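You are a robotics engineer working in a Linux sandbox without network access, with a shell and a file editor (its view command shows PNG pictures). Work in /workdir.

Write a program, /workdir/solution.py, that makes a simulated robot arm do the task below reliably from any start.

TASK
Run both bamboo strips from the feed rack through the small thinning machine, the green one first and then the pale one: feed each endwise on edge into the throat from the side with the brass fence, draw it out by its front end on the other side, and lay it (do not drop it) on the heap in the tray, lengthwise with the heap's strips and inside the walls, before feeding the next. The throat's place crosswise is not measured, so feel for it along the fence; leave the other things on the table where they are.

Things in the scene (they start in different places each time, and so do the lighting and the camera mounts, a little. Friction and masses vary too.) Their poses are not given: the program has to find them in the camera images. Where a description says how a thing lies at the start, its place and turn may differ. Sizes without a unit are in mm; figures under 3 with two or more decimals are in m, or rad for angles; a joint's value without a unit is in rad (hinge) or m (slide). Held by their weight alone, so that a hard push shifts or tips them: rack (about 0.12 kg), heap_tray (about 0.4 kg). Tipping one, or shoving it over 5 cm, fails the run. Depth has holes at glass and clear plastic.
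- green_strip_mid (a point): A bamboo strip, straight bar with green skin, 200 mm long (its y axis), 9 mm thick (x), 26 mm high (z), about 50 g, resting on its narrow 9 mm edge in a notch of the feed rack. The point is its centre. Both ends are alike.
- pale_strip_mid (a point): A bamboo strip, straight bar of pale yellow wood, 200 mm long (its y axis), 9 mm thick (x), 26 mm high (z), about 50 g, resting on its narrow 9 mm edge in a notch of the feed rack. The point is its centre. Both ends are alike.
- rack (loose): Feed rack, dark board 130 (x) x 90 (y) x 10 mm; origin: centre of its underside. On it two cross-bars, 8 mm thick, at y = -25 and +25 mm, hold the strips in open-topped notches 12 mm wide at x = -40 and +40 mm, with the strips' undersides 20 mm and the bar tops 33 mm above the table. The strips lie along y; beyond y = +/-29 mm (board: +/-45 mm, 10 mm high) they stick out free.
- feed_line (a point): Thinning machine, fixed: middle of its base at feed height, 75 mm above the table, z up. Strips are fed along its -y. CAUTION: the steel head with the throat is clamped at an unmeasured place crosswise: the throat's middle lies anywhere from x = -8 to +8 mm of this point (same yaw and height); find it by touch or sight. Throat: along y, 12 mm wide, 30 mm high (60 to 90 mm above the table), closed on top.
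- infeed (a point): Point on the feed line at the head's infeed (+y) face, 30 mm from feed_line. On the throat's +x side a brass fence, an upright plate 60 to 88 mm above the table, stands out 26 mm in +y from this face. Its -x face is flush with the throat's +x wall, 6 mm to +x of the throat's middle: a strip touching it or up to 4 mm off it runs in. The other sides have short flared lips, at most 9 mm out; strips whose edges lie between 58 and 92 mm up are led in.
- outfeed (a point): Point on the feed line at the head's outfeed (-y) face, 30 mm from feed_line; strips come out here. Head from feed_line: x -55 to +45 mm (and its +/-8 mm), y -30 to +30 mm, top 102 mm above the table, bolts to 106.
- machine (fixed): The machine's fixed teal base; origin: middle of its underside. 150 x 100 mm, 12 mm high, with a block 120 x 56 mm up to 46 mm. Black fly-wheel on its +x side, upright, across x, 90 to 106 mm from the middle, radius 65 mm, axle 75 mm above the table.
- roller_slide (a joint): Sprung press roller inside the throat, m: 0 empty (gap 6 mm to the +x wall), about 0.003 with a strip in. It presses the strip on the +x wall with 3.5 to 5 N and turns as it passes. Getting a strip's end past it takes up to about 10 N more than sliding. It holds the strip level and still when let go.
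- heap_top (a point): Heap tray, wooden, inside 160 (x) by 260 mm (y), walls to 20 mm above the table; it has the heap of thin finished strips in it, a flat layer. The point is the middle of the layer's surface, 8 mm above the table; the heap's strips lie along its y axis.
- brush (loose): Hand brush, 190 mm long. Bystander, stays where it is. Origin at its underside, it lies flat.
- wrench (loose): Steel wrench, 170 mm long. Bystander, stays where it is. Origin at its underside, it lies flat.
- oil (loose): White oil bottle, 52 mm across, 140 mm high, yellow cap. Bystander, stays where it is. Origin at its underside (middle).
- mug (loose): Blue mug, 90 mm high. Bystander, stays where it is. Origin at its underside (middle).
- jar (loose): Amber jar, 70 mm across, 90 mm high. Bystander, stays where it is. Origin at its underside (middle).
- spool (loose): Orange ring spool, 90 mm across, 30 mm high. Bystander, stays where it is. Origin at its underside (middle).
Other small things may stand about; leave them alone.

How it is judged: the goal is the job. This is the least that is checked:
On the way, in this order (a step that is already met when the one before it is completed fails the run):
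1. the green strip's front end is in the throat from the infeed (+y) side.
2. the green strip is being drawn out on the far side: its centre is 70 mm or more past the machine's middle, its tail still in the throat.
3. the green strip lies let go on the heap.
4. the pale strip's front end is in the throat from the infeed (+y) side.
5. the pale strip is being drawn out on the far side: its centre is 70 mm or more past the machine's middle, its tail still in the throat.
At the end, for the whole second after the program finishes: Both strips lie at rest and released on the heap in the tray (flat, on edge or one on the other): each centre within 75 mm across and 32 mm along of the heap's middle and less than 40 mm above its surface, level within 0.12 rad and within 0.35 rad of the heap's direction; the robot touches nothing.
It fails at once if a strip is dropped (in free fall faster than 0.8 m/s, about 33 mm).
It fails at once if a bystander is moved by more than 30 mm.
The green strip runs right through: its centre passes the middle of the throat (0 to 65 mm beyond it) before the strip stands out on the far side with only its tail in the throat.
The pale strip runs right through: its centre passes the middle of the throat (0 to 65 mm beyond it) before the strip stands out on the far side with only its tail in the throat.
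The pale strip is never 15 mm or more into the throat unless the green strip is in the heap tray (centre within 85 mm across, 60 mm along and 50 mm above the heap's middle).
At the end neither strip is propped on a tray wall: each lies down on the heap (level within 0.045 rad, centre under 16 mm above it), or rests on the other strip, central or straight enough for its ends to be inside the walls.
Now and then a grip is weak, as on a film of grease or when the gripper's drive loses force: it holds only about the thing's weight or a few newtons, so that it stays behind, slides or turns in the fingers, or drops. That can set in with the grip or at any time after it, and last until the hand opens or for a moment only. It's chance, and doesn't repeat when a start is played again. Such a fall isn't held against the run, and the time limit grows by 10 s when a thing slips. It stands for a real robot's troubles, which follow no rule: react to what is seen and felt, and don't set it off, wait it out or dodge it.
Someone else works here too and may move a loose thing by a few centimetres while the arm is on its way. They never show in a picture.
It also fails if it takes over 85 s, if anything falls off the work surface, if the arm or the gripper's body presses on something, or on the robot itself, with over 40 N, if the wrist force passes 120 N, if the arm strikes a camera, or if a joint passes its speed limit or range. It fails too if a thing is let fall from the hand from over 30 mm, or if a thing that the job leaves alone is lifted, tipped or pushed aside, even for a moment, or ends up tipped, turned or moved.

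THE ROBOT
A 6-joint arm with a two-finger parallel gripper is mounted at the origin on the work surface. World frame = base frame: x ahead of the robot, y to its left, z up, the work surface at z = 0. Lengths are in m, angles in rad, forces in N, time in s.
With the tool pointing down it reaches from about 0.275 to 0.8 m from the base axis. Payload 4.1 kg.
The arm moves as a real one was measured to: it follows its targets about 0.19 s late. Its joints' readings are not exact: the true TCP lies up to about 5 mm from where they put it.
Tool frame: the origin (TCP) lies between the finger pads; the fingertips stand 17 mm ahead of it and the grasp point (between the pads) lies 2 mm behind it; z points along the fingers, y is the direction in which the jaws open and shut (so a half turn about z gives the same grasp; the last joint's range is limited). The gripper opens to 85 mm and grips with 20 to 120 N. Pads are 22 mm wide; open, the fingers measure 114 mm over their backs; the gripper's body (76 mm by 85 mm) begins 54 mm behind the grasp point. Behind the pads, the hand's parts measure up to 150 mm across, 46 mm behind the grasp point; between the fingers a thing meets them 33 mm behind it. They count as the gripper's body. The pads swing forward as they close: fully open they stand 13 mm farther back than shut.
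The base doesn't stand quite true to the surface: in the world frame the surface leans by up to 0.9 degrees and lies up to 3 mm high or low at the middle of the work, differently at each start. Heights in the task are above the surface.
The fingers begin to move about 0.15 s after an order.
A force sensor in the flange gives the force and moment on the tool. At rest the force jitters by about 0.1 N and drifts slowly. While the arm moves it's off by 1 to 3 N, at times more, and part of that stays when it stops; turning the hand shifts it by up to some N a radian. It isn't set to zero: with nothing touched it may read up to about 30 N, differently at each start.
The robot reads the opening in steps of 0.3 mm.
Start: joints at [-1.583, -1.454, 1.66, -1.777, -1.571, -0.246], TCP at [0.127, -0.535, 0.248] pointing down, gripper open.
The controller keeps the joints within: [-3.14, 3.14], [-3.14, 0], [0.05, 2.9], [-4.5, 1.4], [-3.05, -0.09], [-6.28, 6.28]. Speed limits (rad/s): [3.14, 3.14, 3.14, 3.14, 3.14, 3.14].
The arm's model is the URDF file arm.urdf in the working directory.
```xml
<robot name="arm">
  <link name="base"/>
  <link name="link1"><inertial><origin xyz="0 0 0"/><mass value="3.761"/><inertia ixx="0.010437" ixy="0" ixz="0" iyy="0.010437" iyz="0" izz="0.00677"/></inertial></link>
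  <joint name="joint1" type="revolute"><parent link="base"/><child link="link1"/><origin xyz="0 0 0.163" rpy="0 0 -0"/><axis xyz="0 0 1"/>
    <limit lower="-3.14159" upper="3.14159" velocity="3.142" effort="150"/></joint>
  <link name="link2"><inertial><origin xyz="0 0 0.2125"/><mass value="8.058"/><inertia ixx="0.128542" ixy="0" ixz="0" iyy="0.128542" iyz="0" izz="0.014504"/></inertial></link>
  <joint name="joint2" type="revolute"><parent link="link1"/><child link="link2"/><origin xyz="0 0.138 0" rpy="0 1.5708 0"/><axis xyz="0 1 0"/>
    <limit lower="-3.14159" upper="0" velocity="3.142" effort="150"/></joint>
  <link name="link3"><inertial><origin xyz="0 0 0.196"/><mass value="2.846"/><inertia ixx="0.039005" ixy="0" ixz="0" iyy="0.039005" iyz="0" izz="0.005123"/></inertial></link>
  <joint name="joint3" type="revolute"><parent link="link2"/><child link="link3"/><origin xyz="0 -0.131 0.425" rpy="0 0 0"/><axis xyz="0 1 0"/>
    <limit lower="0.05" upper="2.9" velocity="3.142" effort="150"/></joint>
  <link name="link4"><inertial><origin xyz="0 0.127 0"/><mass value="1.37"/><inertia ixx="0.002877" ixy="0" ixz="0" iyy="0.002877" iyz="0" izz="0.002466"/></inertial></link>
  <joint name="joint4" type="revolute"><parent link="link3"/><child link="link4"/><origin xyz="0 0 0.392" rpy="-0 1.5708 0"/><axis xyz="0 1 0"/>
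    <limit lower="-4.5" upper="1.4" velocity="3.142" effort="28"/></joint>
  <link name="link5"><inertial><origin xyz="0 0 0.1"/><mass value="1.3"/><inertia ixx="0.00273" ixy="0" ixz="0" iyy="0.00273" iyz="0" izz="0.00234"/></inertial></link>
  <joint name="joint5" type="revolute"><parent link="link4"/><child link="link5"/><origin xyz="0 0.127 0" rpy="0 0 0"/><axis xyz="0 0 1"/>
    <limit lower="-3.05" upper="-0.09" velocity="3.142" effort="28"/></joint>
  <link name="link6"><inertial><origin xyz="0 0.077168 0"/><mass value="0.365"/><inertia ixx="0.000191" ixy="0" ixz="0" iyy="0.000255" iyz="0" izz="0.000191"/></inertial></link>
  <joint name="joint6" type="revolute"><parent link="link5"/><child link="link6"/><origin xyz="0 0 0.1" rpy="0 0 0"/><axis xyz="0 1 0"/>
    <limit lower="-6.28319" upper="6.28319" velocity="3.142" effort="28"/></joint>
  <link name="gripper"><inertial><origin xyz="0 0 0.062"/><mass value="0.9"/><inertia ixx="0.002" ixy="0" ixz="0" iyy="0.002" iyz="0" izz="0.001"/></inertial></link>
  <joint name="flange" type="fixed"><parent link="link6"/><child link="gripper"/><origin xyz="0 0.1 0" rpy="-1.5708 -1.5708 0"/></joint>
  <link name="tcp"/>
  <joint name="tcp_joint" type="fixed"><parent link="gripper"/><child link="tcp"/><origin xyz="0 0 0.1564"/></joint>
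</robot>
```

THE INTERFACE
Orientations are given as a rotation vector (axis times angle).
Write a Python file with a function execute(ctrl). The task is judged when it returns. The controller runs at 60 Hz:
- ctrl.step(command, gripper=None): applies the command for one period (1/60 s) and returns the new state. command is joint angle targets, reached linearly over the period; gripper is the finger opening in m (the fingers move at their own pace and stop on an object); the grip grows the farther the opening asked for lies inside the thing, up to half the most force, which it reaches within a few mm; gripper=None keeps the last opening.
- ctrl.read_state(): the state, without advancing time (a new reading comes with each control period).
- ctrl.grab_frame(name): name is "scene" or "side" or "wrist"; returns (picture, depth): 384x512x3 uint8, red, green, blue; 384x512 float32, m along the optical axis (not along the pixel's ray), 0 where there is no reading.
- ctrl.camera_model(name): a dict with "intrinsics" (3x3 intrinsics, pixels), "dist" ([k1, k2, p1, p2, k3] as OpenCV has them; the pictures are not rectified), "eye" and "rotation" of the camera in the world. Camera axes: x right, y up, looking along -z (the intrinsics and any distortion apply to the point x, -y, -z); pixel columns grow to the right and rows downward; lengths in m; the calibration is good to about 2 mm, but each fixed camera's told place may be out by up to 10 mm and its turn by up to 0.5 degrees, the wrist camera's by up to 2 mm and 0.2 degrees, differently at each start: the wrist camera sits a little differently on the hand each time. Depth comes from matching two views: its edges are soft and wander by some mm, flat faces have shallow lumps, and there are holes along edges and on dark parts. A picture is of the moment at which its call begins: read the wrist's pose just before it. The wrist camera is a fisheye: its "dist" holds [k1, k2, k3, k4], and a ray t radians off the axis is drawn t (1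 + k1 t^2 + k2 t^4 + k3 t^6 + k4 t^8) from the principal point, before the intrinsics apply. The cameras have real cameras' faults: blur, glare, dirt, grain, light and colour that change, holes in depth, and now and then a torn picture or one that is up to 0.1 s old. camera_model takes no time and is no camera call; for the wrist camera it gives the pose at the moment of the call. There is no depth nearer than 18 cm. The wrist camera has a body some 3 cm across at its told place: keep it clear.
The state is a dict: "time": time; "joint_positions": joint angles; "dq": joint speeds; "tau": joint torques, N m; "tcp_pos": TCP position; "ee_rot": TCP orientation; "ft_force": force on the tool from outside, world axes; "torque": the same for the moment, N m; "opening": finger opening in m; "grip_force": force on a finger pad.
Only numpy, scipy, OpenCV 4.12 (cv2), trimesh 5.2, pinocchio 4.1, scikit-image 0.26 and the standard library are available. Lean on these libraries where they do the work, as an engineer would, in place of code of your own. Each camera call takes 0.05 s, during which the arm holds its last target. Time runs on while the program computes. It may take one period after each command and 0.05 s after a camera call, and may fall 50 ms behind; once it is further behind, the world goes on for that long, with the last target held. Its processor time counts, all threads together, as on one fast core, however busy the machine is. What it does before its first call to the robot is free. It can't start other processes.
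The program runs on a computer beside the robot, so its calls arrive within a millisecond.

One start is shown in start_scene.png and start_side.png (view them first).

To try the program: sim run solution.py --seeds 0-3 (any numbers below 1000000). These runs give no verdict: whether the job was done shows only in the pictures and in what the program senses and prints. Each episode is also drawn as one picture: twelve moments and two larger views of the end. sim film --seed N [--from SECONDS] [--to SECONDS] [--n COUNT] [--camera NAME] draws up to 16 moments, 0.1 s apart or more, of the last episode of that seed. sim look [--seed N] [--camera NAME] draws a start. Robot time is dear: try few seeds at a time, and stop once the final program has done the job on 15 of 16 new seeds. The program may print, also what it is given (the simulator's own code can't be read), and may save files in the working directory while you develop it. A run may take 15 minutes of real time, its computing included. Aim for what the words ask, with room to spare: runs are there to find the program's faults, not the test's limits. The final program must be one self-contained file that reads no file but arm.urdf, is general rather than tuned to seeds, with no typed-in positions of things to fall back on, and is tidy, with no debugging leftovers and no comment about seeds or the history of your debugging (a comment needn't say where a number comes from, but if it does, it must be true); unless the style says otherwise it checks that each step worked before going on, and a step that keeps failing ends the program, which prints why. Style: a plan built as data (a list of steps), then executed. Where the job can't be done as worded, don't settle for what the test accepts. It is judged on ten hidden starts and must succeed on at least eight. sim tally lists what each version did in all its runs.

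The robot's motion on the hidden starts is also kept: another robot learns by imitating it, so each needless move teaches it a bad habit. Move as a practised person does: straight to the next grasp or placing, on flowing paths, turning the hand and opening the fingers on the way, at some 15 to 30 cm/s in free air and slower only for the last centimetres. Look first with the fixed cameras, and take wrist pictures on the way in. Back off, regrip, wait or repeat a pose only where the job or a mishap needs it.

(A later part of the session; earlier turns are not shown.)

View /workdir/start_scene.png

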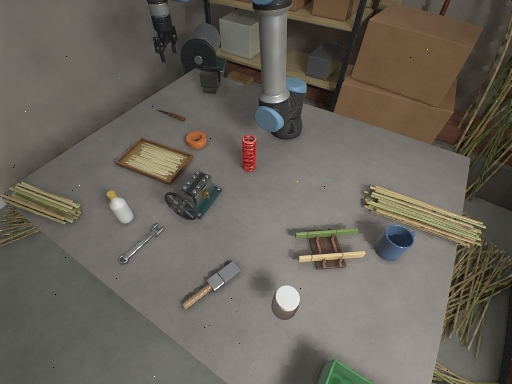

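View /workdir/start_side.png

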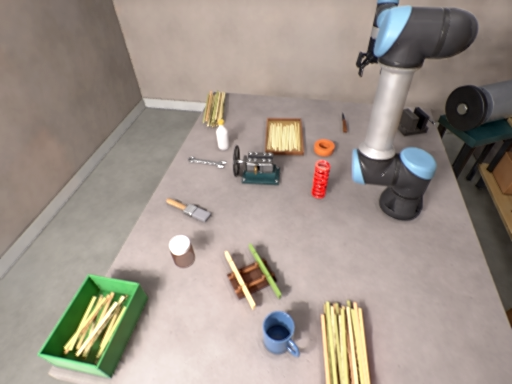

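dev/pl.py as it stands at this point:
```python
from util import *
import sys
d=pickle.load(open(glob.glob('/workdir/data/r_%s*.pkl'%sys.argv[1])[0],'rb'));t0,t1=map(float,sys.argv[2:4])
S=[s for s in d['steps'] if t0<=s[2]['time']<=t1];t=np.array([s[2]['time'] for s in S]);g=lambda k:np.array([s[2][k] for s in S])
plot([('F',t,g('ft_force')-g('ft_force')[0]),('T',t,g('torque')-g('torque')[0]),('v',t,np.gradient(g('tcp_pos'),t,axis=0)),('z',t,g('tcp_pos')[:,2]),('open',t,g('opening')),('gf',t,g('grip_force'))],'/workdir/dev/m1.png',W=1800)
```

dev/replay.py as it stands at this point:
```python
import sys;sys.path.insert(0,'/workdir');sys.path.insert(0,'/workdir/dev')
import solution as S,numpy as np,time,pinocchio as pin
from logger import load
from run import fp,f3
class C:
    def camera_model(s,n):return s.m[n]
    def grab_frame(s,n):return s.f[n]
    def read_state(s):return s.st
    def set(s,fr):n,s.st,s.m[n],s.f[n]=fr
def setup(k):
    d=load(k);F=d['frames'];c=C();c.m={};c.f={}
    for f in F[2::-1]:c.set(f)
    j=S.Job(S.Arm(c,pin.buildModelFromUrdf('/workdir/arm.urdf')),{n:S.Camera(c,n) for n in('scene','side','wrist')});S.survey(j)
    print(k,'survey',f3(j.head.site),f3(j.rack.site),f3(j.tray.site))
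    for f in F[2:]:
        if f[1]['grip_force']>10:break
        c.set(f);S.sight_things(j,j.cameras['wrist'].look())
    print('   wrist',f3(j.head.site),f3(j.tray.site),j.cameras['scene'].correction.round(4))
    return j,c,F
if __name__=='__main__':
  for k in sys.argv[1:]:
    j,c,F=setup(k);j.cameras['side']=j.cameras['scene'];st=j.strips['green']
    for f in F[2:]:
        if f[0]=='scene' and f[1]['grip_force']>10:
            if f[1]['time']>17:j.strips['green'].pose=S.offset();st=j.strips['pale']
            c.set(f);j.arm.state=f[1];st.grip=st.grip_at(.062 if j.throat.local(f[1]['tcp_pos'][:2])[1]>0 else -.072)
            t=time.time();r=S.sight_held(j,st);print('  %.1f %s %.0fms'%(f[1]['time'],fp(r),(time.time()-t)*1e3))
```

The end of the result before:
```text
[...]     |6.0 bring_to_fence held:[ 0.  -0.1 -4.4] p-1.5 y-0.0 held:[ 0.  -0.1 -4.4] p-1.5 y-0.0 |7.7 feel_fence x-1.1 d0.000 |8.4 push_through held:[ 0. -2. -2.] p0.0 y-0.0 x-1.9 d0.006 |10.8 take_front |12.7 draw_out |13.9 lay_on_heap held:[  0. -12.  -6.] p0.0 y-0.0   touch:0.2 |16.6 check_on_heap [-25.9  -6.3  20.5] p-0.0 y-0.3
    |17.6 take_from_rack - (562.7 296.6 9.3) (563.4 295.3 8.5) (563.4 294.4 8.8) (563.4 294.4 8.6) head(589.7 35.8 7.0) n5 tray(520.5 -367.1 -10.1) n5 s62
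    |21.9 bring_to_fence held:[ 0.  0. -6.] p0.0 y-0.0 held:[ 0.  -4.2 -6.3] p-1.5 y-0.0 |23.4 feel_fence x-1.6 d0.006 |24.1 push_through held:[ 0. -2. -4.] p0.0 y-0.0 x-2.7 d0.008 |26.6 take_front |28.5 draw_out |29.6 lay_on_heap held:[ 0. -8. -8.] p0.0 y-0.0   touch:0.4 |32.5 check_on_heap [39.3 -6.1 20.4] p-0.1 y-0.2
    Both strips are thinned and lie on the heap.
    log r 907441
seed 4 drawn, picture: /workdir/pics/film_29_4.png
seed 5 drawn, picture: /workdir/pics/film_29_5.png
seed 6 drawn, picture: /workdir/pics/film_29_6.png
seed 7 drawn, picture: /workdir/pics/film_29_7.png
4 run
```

```bash
cd /workdir/dev; python pl.py 930449 10 22; cp m1.png m2.png; python pl.py 942030 19 42
```

View /workdir/dev/m2.png

View /workdir/dev/m1.png

```bash
cd /workdir; sim film --seed 4 --from 19.5 --to 21 --n 4 --camera wrist
```

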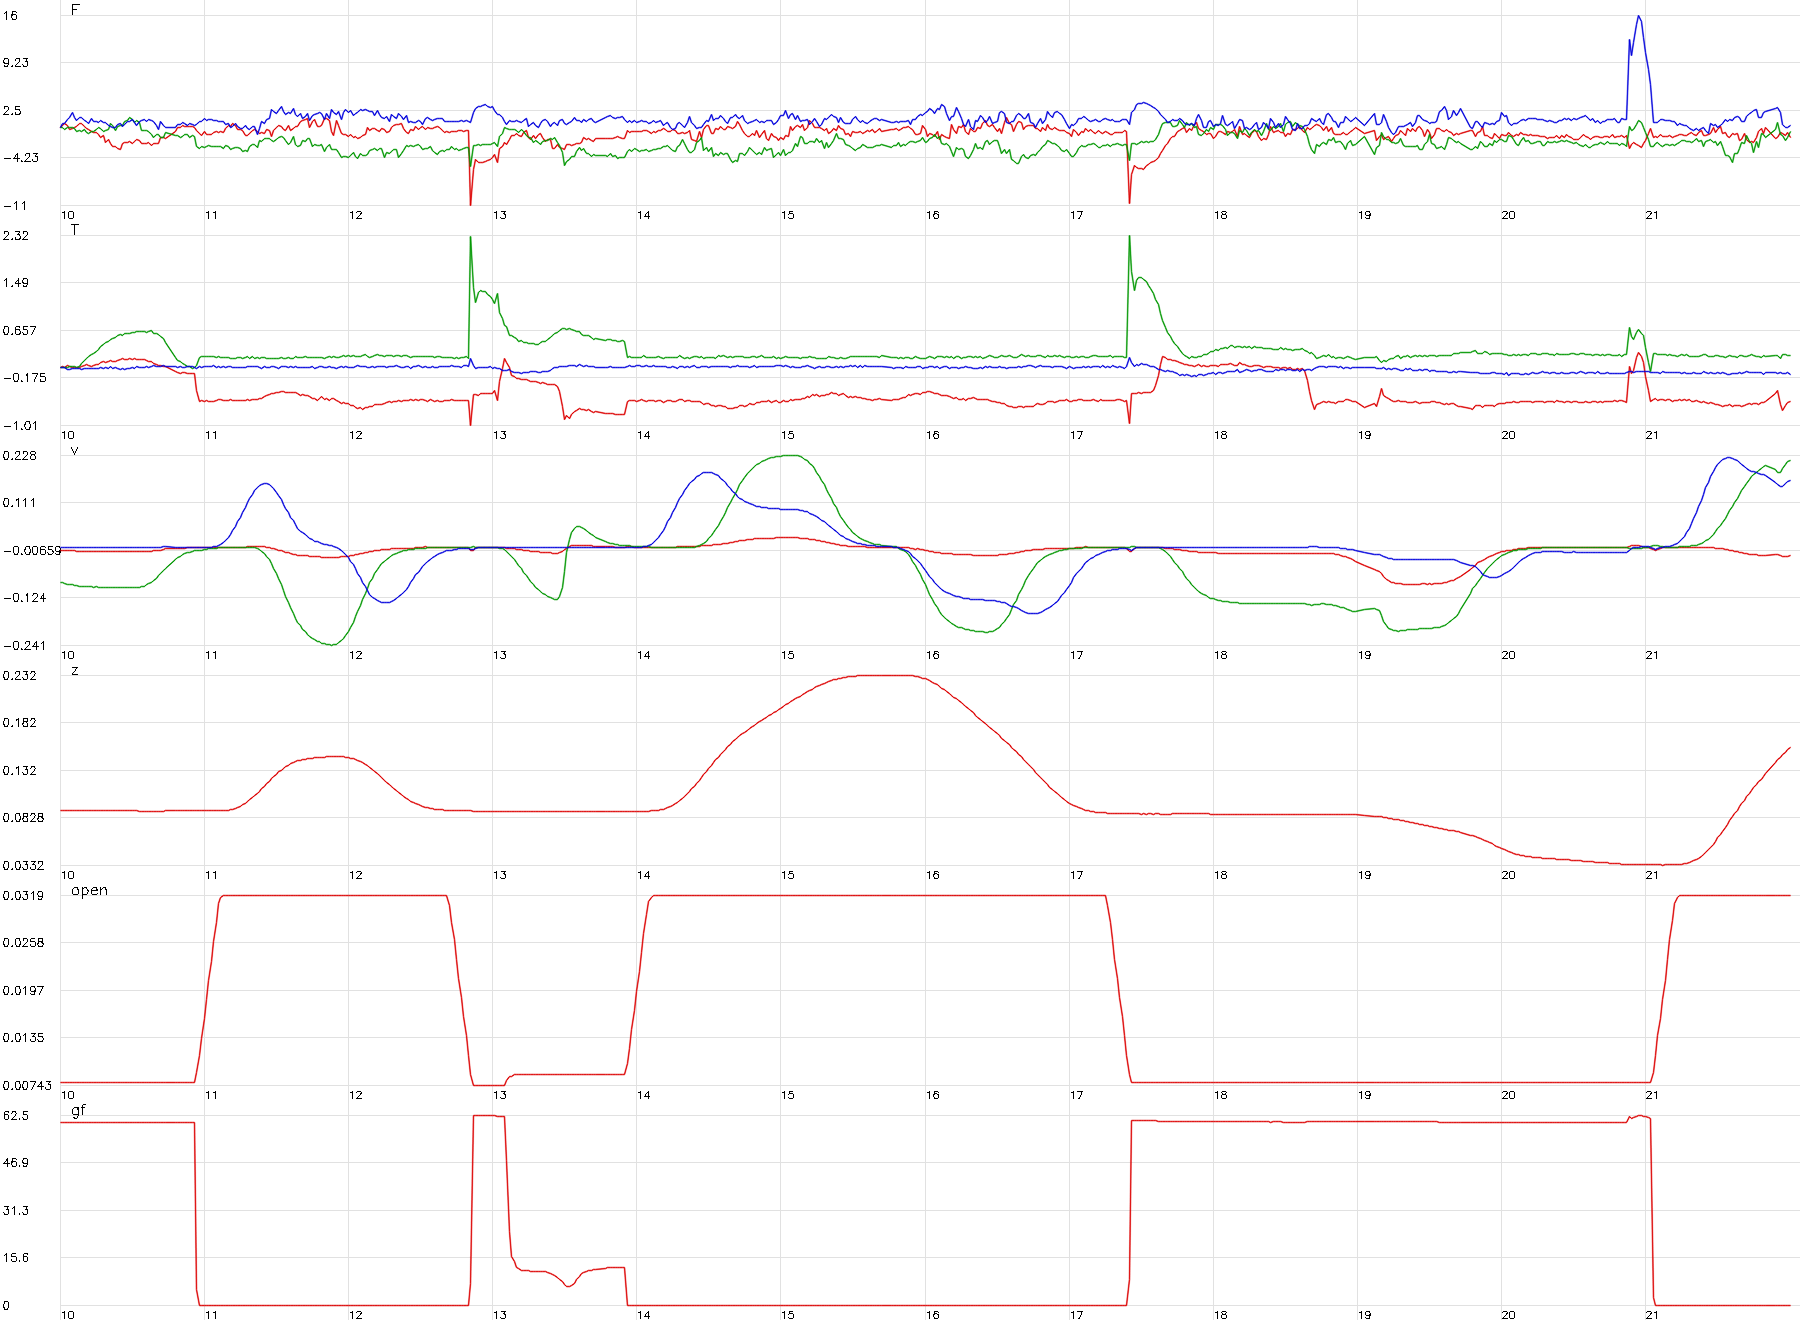

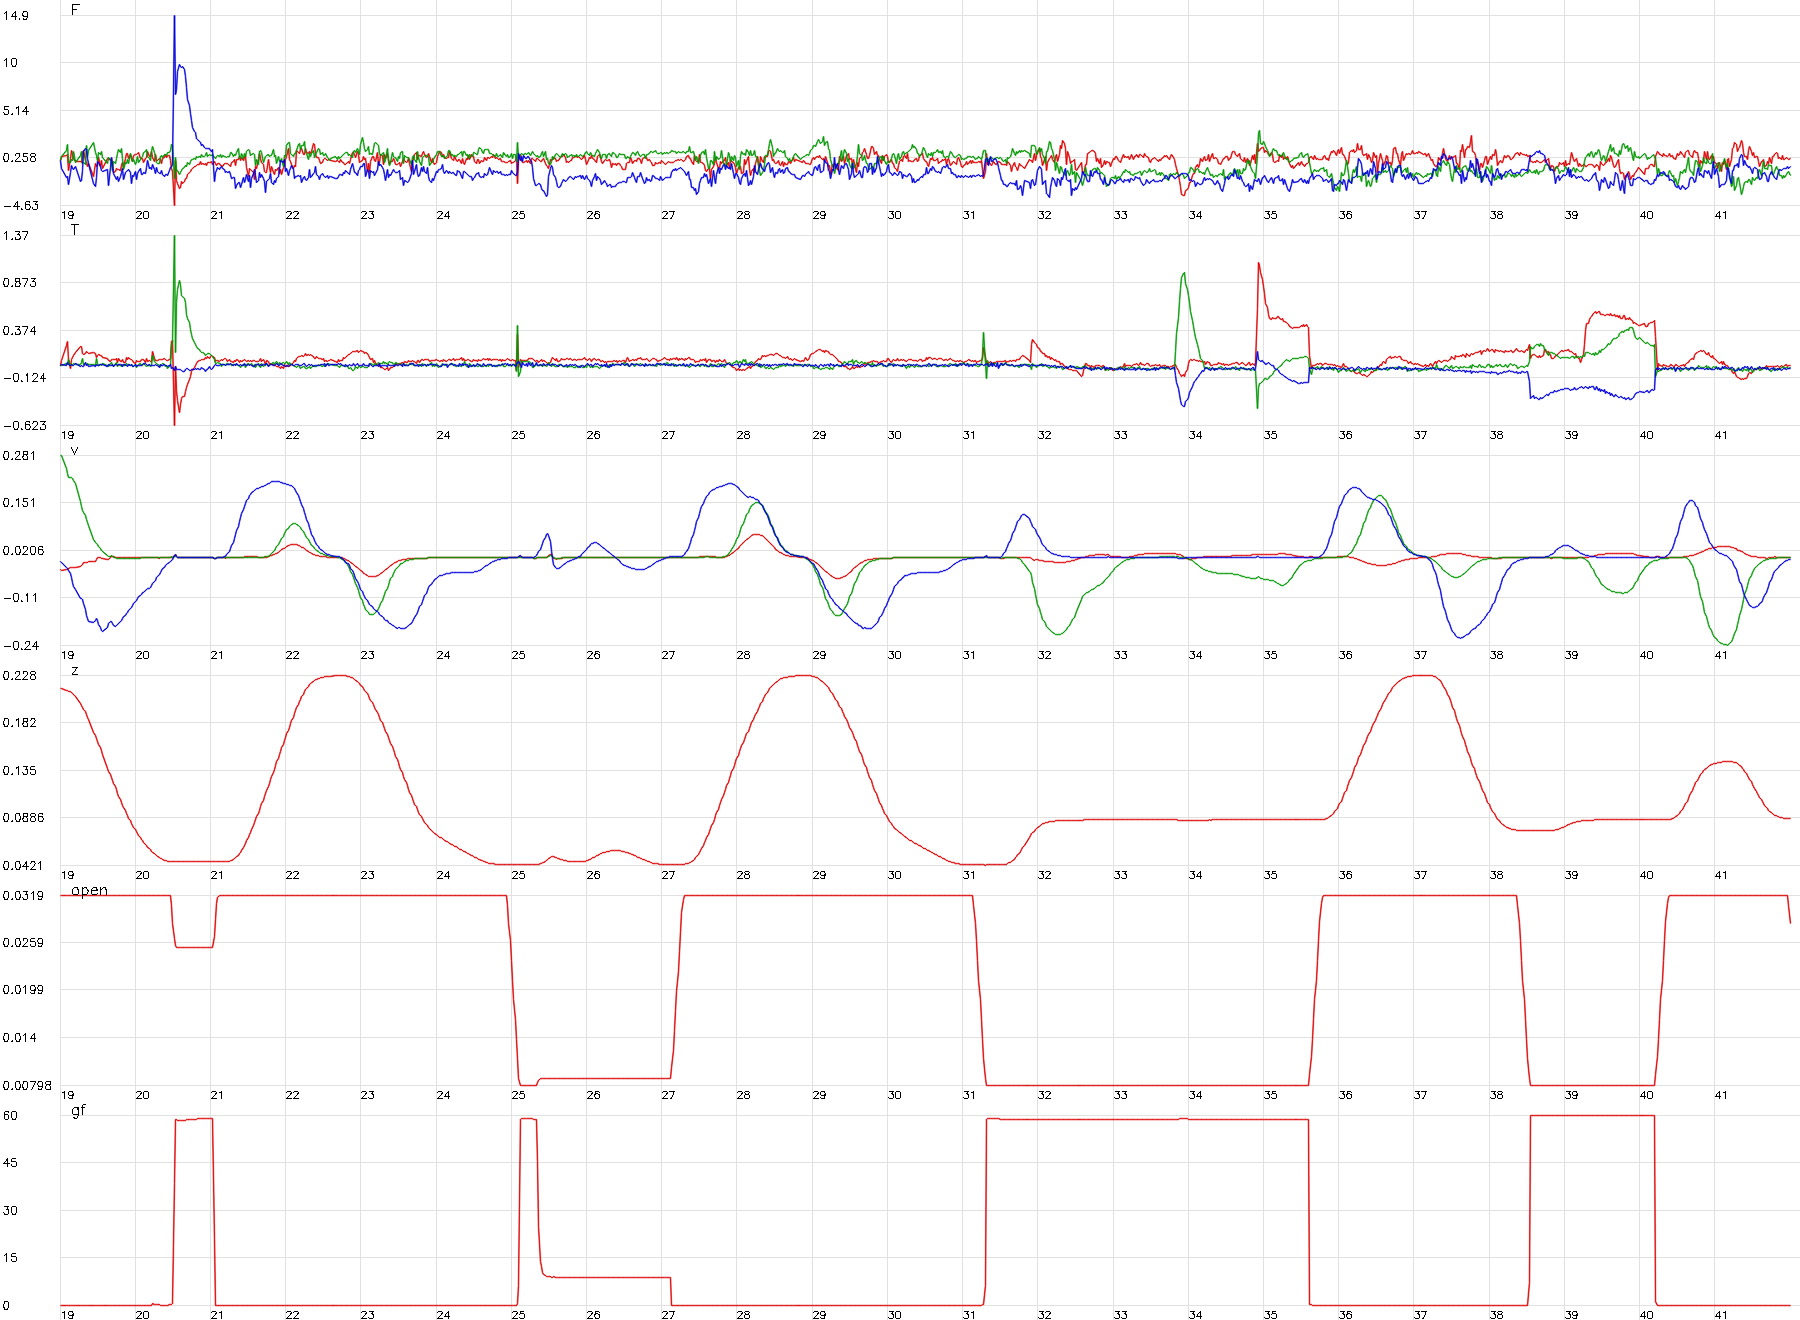

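```text
picture: /workdir/pics/part_0_4.png
```

View /workdir/pics/part_0_4.png

```bash
cd /workdir/dev; cat > t4.py <<'E'
from replay import *
j,c,F=setup('942030');s=j.strips['pale']
L=S.local(s.pose,j.bystanders);k=(abs(L[:,0])<.1)&(abs(L[:,1])<.16);print(s.pose.translation);L=L[k];L=L[np.argsort(-L[:,0])]
print((L[:25]*1e3).round())
for y in(.075,.062,.05,.045,.035,0):print(y,[round(j.clearance(s.pose*s.grip_at(y),[b]),4) for b in S.HAND])
E
python t4.py; cd ..;  sim film --seed 4 --from 24.8 --to 25 --n 1 --camera side
```

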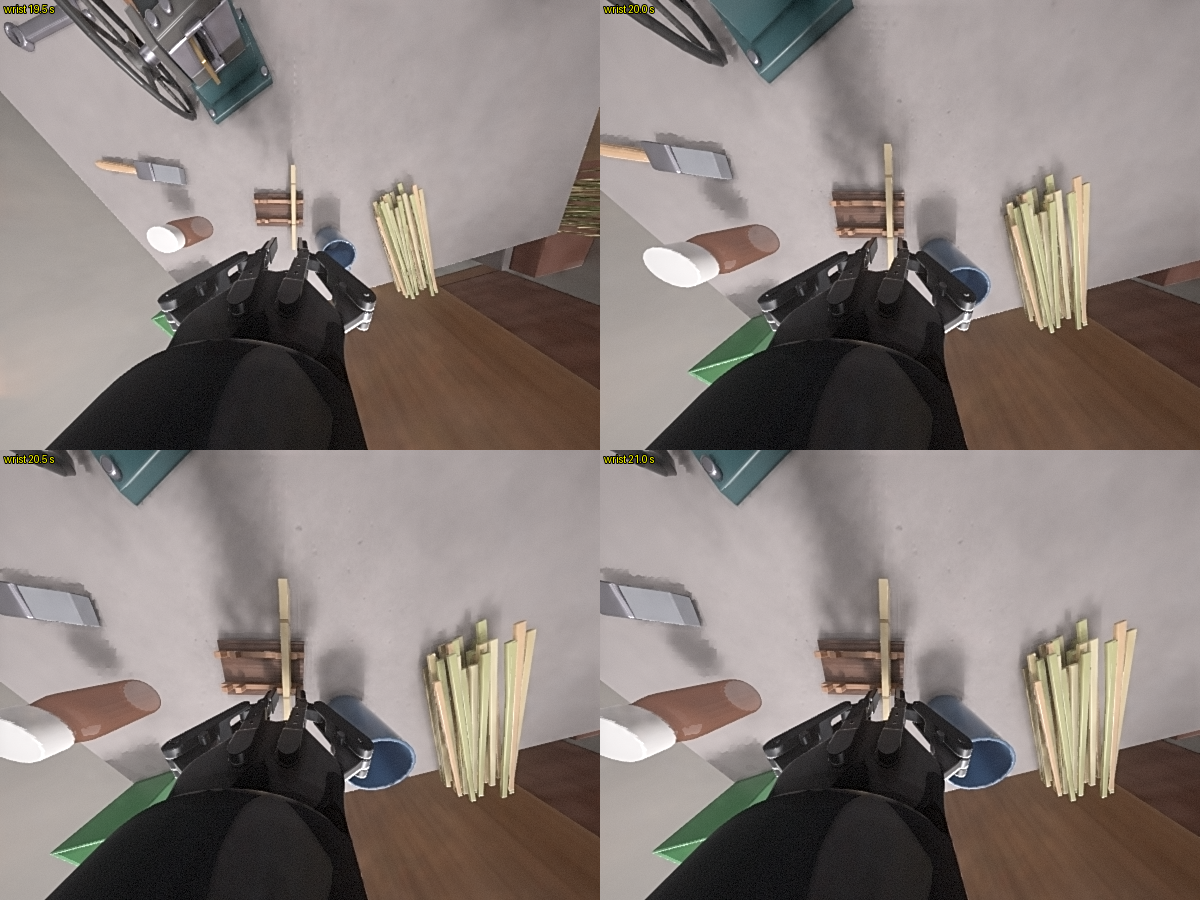

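```text
942030 survey (480.8 87.9 5.6) (493.6 374.3 -21.6) (502.9 -189.2 0.2)
   wrist (490.9 86.0 7.2) (516.3 -191.0 0.4) [ 0.0101 -0.0019]
[0.45691158 0.38908008 0.04016081]
[[-59.  84. -21.]
 [-59.  92. -14.]
 [-59.  93.  -6.]
 [-60.  85.  28.]
 [-60.  85.  51.]
 [-60.  83.   5.]
 [-60.  85.  -6.]
 [-60.  83.  -3.]
 [-60.  86. -11.]
 [-60.  92.  19.]
 [-61.  92. -24.]
 [-61. 100.  18.]
 [-61.  85.  33.]
 [-61.  86.  15.]
 [-61.  86. -20.]
 [-61. 100. -18.]
 [-62. 100. -10.]
 [-62. 100.  31.]
 [-62.  91.   9.]
 [-62.  82.  21.]
 [-62. 100.  -3.]
 [-62.  92.  31.]
 [-62.  74.  -6.]
 [-62.  93.   5.]
 [-63.  74.  20.]]
0.075 [np.float64(0.0281), np.float64(0.0116), np.float64(-0.0037), np.float64(0.0156), np.float64(0.059)]
0.062 [np.float64(0.0281), np.float64(0.0116), np.float64(-0.0037), np.float64(0.0156), np.float64(0.0592)]
0.05 [np.float64(0.0281), np.float64(0.014), np.float64(0.0001), np.float64(0.0156), np.float64(0.0604)]
0.045 [np.float64(0.0281), np.float64(0.0147), np.float64(0.0051), np.float64(0.0156), np.float64(0.0605)]
0.035 [np.float64(0.0312), np.float64(0.019), np.float64(0.0064), np.float64(0.0156), np.float64(0.0674)]
0 [np.float64(0.0442), np.float64(0.0327), np.float64(0.0262), np.float64(0.0285), np.float64(0.0972)]
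picture: /workdir/pics/part_1_4.png
```

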